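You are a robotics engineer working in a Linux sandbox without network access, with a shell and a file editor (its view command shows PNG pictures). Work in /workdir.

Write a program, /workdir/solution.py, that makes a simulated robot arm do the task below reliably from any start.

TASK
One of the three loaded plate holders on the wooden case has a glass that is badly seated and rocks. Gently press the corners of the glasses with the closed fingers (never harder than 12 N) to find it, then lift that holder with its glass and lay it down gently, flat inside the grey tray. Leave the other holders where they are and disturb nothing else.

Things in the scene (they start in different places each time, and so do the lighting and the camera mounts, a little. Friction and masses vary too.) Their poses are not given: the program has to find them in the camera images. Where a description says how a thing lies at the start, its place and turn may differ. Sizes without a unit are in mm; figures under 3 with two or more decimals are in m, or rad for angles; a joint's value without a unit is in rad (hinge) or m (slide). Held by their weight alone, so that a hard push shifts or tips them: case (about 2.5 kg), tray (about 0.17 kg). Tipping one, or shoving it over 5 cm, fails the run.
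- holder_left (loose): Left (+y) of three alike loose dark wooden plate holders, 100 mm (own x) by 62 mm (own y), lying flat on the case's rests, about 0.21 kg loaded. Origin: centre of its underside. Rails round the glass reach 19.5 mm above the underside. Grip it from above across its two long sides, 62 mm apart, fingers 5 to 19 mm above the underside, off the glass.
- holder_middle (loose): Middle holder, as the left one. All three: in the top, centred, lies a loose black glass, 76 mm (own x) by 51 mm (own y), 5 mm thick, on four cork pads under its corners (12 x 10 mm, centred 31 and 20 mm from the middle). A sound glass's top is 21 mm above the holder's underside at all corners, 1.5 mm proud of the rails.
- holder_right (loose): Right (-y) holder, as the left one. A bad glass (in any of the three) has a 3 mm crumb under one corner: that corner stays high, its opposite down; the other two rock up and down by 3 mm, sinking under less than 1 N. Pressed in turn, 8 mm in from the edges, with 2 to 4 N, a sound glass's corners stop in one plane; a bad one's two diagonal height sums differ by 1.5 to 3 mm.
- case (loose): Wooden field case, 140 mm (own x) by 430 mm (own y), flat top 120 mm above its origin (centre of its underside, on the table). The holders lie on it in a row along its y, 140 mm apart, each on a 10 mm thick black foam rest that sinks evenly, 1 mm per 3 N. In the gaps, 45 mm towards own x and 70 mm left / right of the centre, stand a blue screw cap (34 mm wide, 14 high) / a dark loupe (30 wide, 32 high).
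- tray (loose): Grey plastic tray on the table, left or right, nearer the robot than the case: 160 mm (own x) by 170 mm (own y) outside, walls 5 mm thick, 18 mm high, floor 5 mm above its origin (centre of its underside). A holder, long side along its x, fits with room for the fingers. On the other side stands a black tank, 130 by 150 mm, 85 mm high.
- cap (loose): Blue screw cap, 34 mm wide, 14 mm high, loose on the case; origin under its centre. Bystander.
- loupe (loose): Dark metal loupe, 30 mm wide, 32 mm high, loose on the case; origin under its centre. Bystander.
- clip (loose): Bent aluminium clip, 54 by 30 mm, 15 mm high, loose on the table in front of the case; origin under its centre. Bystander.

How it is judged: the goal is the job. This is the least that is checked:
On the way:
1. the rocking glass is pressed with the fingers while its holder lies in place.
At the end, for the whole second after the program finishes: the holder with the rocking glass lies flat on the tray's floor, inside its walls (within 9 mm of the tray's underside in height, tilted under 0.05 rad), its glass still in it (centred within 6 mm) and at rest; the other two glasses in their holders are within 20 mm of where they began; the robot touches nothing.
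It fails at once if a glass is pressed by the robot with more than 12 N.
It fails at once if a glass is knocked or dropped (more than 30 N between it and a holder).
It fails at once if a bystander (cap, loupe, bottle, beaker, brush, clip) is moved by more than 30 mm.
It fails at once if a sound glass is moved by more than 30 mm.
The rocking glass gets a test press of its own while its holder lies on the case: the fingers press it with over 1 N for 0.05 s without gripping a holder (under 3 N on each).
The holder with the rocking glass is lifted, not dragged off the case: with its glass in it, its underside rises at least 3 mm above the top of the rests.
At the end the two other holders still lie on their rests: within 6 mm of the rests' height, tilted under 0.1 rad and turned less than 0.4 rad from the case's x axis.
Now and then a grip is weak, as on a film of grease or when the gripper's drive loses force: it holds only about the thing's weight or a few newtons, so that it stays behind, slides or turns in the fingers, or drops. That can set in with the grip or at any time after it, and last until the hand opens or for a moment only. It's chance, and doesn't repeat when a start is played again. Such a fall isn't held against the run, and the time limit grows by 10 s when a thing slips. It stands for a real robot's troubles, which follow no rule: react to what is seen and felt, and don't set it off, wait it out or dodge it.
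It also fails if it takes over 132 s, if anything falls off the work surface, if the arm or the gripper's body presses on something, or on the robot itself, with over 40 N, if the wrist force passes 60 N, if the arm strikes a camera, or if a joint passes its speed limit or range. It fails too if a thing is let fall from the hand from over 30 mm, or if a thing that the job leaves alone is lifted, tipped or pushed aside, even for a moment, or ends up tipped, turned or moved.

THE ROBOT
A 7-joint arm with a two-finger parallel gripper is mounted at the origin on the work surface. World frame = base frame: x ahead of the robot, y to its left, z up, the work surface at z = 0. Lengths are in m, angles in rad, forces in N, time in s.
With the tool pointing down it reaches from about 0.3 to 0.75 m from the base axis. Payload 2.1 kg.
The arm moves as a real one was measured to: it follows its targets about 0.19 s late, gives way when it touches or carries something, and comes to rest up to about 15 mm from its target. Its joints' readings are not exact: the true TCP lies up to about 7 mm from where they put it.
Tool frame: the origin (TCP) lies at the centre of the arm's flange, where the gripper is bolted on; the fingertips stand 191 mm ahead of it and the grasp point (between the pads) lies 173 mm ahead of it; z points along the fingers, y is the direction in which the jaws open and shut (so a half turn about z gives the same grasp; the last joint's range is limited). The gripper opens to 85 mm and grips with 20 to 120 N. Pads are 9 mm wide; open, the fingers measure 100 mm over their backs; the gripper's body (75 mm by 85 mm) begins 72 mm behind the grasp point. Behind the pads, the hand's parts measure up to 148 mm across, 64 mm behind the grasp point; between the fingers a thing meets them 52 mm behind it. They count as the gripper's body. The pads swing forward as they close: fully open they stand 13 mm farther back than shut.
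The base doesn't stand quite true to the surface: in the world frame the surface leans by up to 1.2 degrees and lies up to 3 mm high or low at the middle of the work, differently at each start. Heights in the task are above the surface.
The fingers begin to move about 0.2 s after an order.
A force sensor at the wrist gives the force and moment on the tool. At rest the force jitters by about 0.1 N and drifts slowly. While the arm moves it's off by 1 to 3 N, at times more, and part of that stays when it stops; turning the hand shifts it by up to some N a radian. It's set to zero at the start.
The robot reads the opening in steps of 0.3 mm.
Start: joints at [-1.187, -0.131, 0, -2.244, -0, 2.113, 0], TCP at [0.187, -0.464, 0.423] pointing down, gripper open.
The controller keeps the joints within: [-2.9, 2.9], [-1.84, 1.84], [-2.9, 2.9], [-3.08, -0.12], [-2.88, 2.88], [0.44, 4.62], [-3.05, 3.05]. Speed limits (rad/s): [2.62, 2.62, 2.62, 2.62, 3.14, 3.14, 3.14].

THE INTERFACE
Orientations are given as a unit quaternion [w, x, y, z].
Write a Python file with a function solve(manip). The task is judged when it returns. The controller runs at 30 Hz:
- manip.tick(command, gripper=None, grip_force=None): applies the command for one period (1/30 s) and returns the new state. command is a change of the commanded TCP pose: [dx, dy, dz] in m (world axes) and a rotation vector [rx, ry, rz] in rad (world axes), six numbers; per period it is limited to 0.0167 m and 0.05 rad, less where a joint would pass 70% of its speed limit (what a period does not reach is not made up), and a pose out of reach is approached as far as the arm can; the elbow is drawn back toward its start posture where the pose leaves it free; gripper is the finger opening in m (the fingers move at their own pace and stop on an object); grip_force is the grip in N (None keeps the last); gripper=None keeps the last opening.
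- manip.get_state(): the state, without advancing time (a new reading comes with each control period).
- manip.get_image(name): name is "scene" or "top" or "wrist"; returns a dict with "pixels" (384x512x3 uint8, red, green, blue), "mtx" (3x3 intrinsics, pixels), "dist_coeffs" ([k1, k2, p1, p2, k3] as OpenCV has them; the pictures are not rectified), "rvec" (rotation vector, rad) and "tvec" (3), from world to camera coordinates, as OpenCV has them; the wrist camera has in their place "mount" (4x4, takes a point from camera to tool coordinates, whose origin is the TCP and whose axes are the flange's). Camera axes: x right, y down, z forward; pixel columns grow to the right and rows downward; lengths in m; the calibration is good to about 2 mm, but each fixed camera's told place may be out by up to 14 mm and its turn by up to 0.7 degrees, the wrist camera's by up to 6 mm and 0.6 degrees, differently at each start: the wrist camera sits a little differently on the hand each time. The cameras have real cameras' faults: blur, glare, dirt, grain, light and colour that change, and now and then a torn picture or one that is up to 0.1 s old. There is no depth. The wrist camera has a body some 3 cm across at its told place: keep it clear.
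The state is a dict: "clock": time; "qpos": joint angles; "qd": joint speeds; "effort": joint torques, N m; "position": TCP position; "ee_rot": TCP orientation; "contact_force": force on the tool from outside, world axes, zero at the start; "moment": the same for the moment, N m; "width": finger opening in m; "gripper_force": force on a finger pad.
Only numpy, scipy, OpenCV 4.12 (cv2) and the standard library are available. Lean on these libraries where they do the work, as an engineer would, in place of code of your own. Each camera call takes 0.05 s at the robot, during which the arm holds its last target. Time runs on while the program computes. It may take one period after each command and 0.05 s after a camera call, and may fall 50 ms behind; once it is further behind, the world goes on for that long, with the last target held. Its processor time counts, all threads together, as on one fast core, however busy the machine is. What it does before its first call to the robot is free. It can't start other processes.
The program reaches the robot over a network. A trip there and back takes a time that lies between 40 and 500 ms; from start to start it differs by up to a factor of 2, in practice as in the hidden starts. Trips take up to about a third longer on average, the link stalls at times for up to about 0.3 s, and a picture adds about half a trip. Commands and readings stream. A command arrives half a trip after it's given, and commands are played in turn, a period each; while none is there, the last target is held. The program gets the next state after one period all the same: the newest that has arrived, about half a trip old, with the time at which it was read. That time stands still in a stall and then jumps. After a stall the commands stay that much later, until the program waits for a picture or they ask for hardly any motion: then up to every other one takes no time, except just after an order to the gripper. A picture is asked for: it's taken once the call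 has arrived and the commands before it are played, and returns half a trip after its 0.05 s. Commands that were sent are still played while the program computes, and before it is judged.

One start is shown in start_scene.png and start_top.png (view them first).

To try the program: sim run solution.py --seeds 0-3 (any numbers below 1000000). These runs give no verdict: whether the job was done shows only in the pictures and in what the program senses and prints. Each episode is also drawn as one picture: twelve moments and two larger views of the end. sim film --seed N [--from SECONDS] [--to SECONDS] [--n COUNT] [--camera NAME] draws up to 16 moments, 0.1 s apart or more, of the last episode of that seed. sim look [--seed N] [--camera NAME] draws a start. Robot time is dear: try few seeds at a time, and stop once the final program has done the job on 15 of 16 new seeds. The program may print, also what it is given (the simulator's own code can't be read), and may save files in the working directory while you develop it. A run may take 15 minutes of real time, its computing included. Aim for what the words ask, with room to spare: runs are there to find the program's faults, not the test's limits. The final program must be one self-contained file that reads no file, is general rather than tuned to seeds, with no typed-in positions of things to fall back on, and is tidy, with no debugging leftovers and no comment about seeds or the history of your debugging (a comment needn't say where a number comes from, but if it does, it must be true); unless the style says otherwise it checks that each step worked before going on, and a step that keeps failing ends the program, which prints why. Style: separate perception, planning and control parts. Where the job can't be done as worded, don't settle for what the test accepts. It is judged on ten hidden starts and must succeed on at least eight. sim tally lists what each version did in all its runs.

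```bash
cd /workdir; ls -la; sim --help; nproc; python3 --version
```

View /workdir/start_scene.png

View /workdir/start_top.png

```text
total 460
drwxr-xr-x  3 agent agent   4096 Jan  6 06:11 .
drwxr-xr-x 23 root  root    4096 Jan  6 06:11 ..
drwxr-xr-x  2 agent agent   4096 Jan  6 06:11 pics
-rw-r--r--  1 agent agent 210132 Jan  1  1970 start_scene.png
-rw-r--r--  1 agent agent 243412 Jan  1  1970 start_top.png
usage: sim [-h] {run,look,film,tally} ...

positional arguments:
  {run,look,film,tally}

options:
  -h, --help            show this help message and exit
4
Python 3.13.15
```

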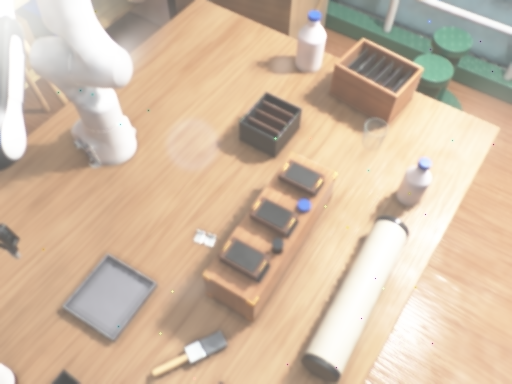

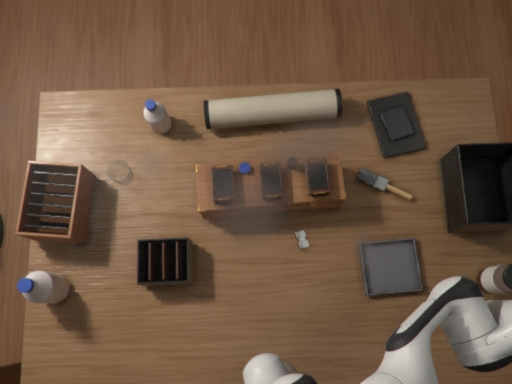

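```bash
cd /workdir; for c in run look film tally; do sim $c --help; done; ls pics; python3 -c "import cv2,scipy,numpy;print(cv2.__version__,scipy.__version__,numpy.__version__)"; pip list 2>/dev/null
```

```text
usage: sim run [-h] [--seeds SEEDS] [--film] program

positional arguments:
  program

options:
  -h, --help     show this help message and exit
  --seeds SEEDS
  --film
usage: sim look [-h] [--seed SEED] [--camera CAMERA]

options:
  -h, --help       show this help message and exit
  --seed SEED
  --camera CAMERA
usage: sim film [-h] [--seed SEED] [--from START] [--to STOP] [--n N]
                [--camera CAMERA]

options:
  -h, --help       show this help message and exit
  --seed SEED
  --from START
  --to STOP
  --n N
  --camera CAMERA
usage: sim tally [-h] [program]

positional arguments:
  program

options:
  -h, --help  show this help message and exit
4.12.0 1.16.1 2.3.5
```

```bash
cd /workdir; for s in 1 2 3 4 5 6; do sim look --seed $s --camera top; done; sim look --seed 1 --camera wrist;  sim look --seed 1; ls pics
```

```text
picture: /workdir/pics/look_1.png
picture: /workdir/pics/look_2.png
picture: /workdir/pics/look_3.png
picture: /workdir/pics/look_4.png
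picture: /workdir/pics/look_5.png
picture: /workdir/pics/look_6.png
picture: /workdir/pics/look_7.png
picture: /workdir/pics/look_8.png
look_1.png
look_2.png
look_3.png
look_4.png
look_5.png
look_6.png
look_7.png
look_8.png
```

```bash
cd /workdir; mkdir -p d; python3 -c "
import cv2,numpy as np
I=[cv2.imread(f'pics/look_{i}.png') for i in range(1,9)]
print([i.shape for i in I])
I=[cv2.resize(i,(512,384)) for i in I]
I.append(I[0]*0)
cv2.imwrite('d/m.png',np.vstack([np.hstack(I[i:i+3]) for i in (0,3,6)]))"
```

View /workdir/d/m.png

```text
[(384, 512, 3), (384, 512, 3), (384, 512, 3), (384, 512, 3), (384, 512, 3), (384, 512, 3), (384, 512, 3), (384, 512, 3)]
```

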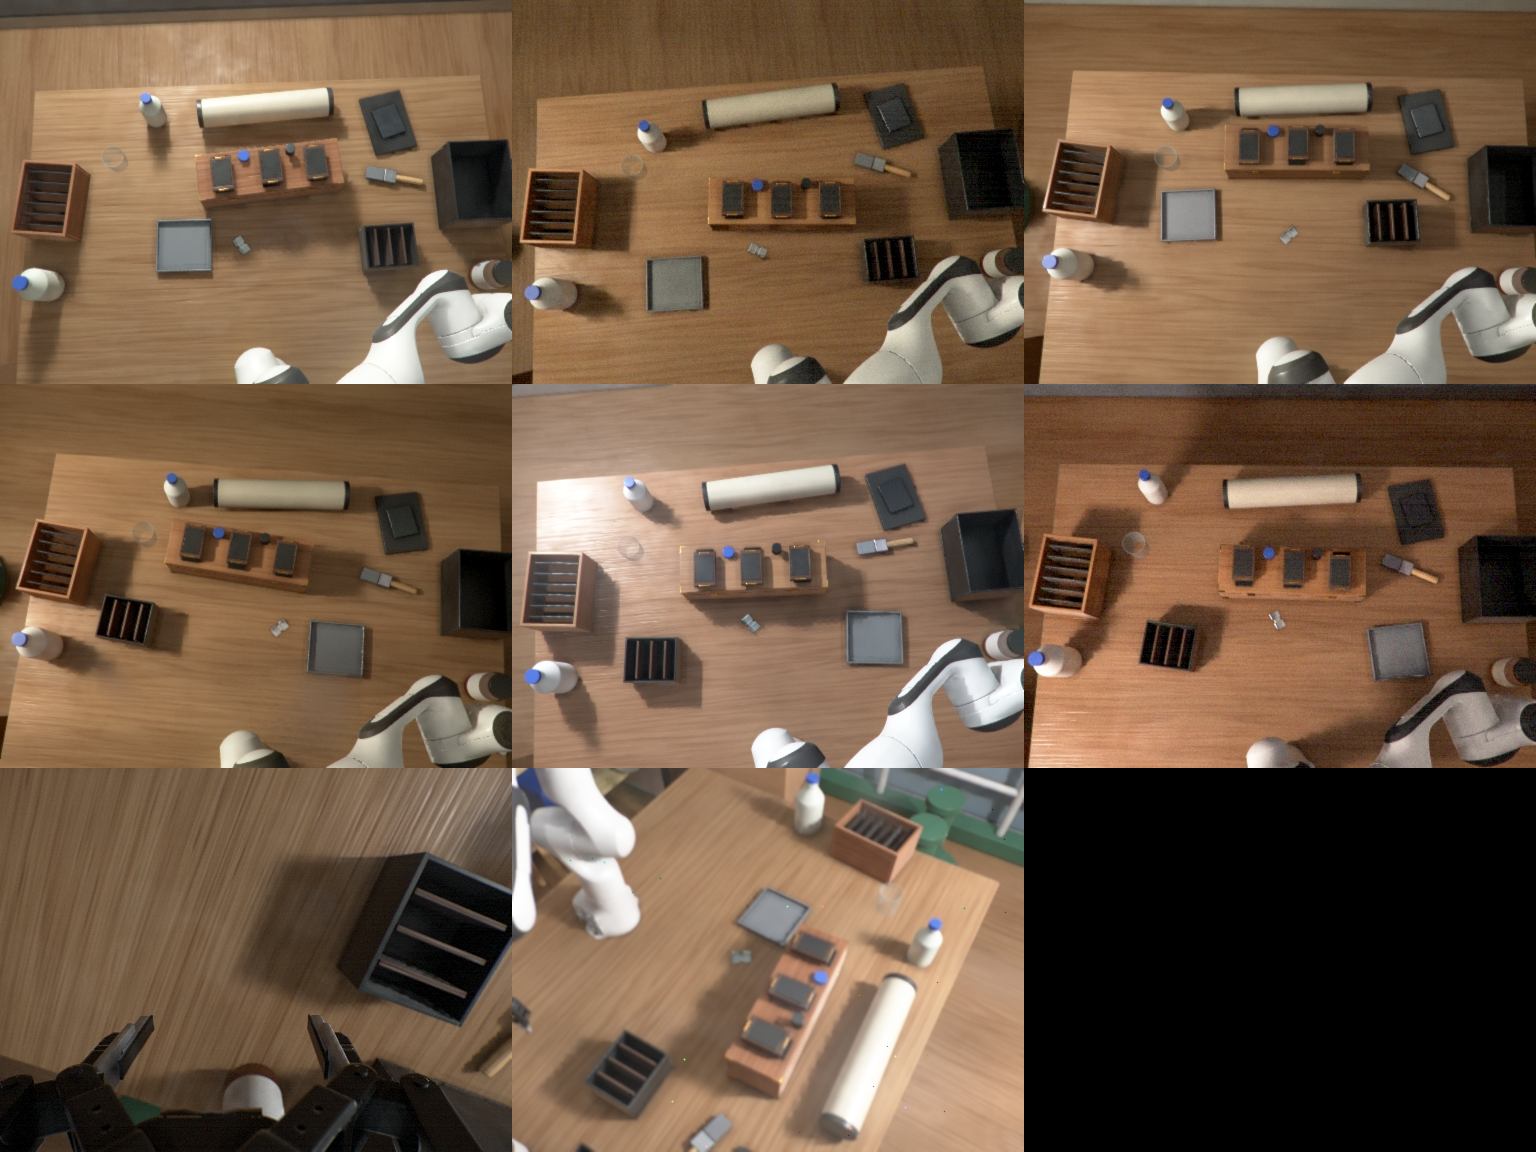

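```bash
cd /workdir; cat > e1.py <<'E'
import numpy as np, pickle, time, os
def solve(m):
    np.set_printoptions(precision=4,suppress=True)
    s=m.get_state(); print(s)
    D={}
    for n in ('top','scene','wrist'):
        D[n]=m.get_image(n); print(n,{k:v for k,v in D[n].items() if k!='pixels'}, m.get_state()['clock'])
    D['s']=s
    k=len([f for f in os.listdir('/workdir/d') if f.startswith('a')])
    pickle.dump(D,open(f'/workdir/d/a{k}.pkl','wb'))
E
sim run e1.py --seeds 0-1; ls d
```

```text
seed 0: ran (2.52 s)
  peaks (forces smoothed over 0.04 s; joint_speed as a share of its limit): {'wrist_N': 0.06, 'joint_speed': 0.0}
  printed:
    {'clock': 0.0, 'qpos': array([-1.187 , -0.1317,  0.0007, -2.2429, -0.    ,  2.1128,  0.    ]), 'qd': array([-0.0005, -0.0007, -0.0004,  0.0001,  0.0005,  0.0009,  0.0007]), 'effort': array([ -0.2232, -25.7927,  -0.3035,  23.0204,   0.6781,   2.3517,
             0.0358]), 'position': array([ 0.1876, -0.4637,  0.4234]), 'ee_rot': array([ 0.0005,  0.8292, -0.559 ,  0.0006]), 'contact_force': array([0., 0., 0.]), 'moment': array([-0.0017, -0.0011, -0.0025]), 'gripper_force': 0.0, 'width': 0.08534599999999999}
    top {'mtx': array([[491.6267,   0.    , 260.7267],
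           [  0.    , 491.6267, 203.4467],
           [  0.    ,   0.    ,   1.    ]]), 'dist_coeffs': array([-0.0057,  0.    ,  0.    ,  0.    ,  0.    ]), 'rvec': array([ 2.0788, -2.1405,  0.2029]), 'tvec': array([0.0131, 0.5249, 1.4298])} 0.2667
    scene {'mtx': array([[483.84,   0.  , 248.38],
           [  0.  , 483.84, 198.14],
           [  0.  ,   0.  ,   1.  ]]), 'dist_coeffs': array([0.0177, 0.    , 0.    , 0.    , 0.    ]), 'rvec': array([ 2.4854,  0.7143, -0.2021]), 'tvec': array([-0.4282, -0.154 ,  1.4985])} 0.7083
    wrist {'mtx': array([[312.608,   0.   , 253.916],
           [  0.   , 312.192, 192.244],
           [  0.   ,   0.   ,   1.   ]]), 'dist_coeffs': array([-0.0522,  0.0589,  0.0002,  0.0008, -0.0194]), 'mount': array([[ 0.    ,  0.962 ,  0.273 , -0.0764],
           [-1.    ,  0.0001, -0.0004, -0.0091],
           [-0.0004, -0.273 ,  0.962 ,  0.0216],
           [ 0.    ,  0.    ,  0.    ,  1.    ]])} 1.0917
seed 1: ran (3.19 s)
  peaks (forces smoothed over 0.04 s; joint_speed as a share of its limit): {'wrist_N': 0.07, 'joint_speed': 0.0}
  printed:
    {'clock': 0.0, 'qpos': array([-1.187 , -0.1317,  0.0007, -2.243 ,  0.    ,  2.1128, -0.    ]), 'qd': array([-0.0005, -0.0004,  0.0002,  0.0008,  0.0004,  0.0008, -0.    ]), 'effort': array([  0.3033, -25.8796,   0.3068,  23.0373,   0.7323,   2.36  ,
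             0.0345]), 'position': array([ 0.1876, -0.4637,  0.4234]), 'ee_rot': array([ 0.0005,  0.8292, -0.559 ,  0.0006]), 'contact_force': array([0., 0., 0.]), 'moment': array([ 0.0025, -0.0058,  0.0017]), 'gripper_force': 0.0, 'width': 0.08534599999999999}
    top {'mtx': array([[491.6267,   0.    , 260.7267],
           [  0.    , 491.6267, 203.4467],
           [  0.    ,   0.    ,   1.    ]]), 'dist_coeffs': array([-0.0057,  0.    ,  0.    ,  0.    ,  0.    ]), 'rvec': array([ 2.0754, -2.1551,  0.1953]), 'tvec': array([0.0457, 0.511 , 1.4514])} 0.4167
    scene {'mtx': array([[483.84,   0.  , 248.38],
           [  0.  , 483.84, 198.14],
           [  0.  ,   0.  ,   1.  ]]), 'dist_coeffs': array([0.0177, 0.    , 0.    , 0.    , 0.    ]), 'rvec': array([ 2.4661,  0.6919, -0.2209]), 'tvec': array([-0.4422, -0.1489,  1.4739])} 1.125
    wrist {'mtx': array([[312.608,   0.   , 253.916],
           [  0.   , 312.192, 192.244],
           [  0.   ,   0.   ,   1.   ]]), 'dist_coeffs': array([-0.0522,  0.0589,  0.0002,  0.0008, -0.0194]), 'mount': array([[ 0.    ,  0.962 ,  0.273 , -0.0764],
           [-1.    ,  0.0001, -0.0004, -0.0091],
           [-0.0004, -0.273 ,  0.962 ,  0.0216],
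           [ 0.    ,  0.    ,  0.    ,  1.    ]])} 1.6583
2 run
a0.pkl
a1.pkl
m.png
```

```bash
cd /workdir; cat > vis.py <<'E'
import numpy as np, cv2, pickle
from scipy.spatial.transform import Rotation as Rot
def ortho(im,z,x0,x1,y0,y1,res):
    xs=np.arange(x0,x1,res); ys=np.arange(y0,y1,res)
    X,Y=np.meshgrid(xs,ys,indexing='ij')
    P=np.stack([X,Y,np.full_like(X,z)],-1).reshape(-1,3)
    uv,_=cv2.projectPoints(P,im['rvec'],im['tvec'],im['mtx'],im['dist_coeffs'])
    uv=uv.reshape(*X.shape,2).astype(np.float32)
    return cv2.remap(im['pixels'],uv,None,cv2.INTER_CUBIC)
if __name__=='__main__':
    o=[]
    for k in (0,1):
        D=pickle.load(open(f'd/a{k}.pkl','rb'))
        o.append(np.hstack([ortho(D[n],.15,.2,.85,-.45,.45,.00125) for n in('top','scene')]))
    cv2.imwrite('d/m.png',np.vstack(o)[...,::-1])
E
python3 vis.py
```

View /workdir/d/m.png

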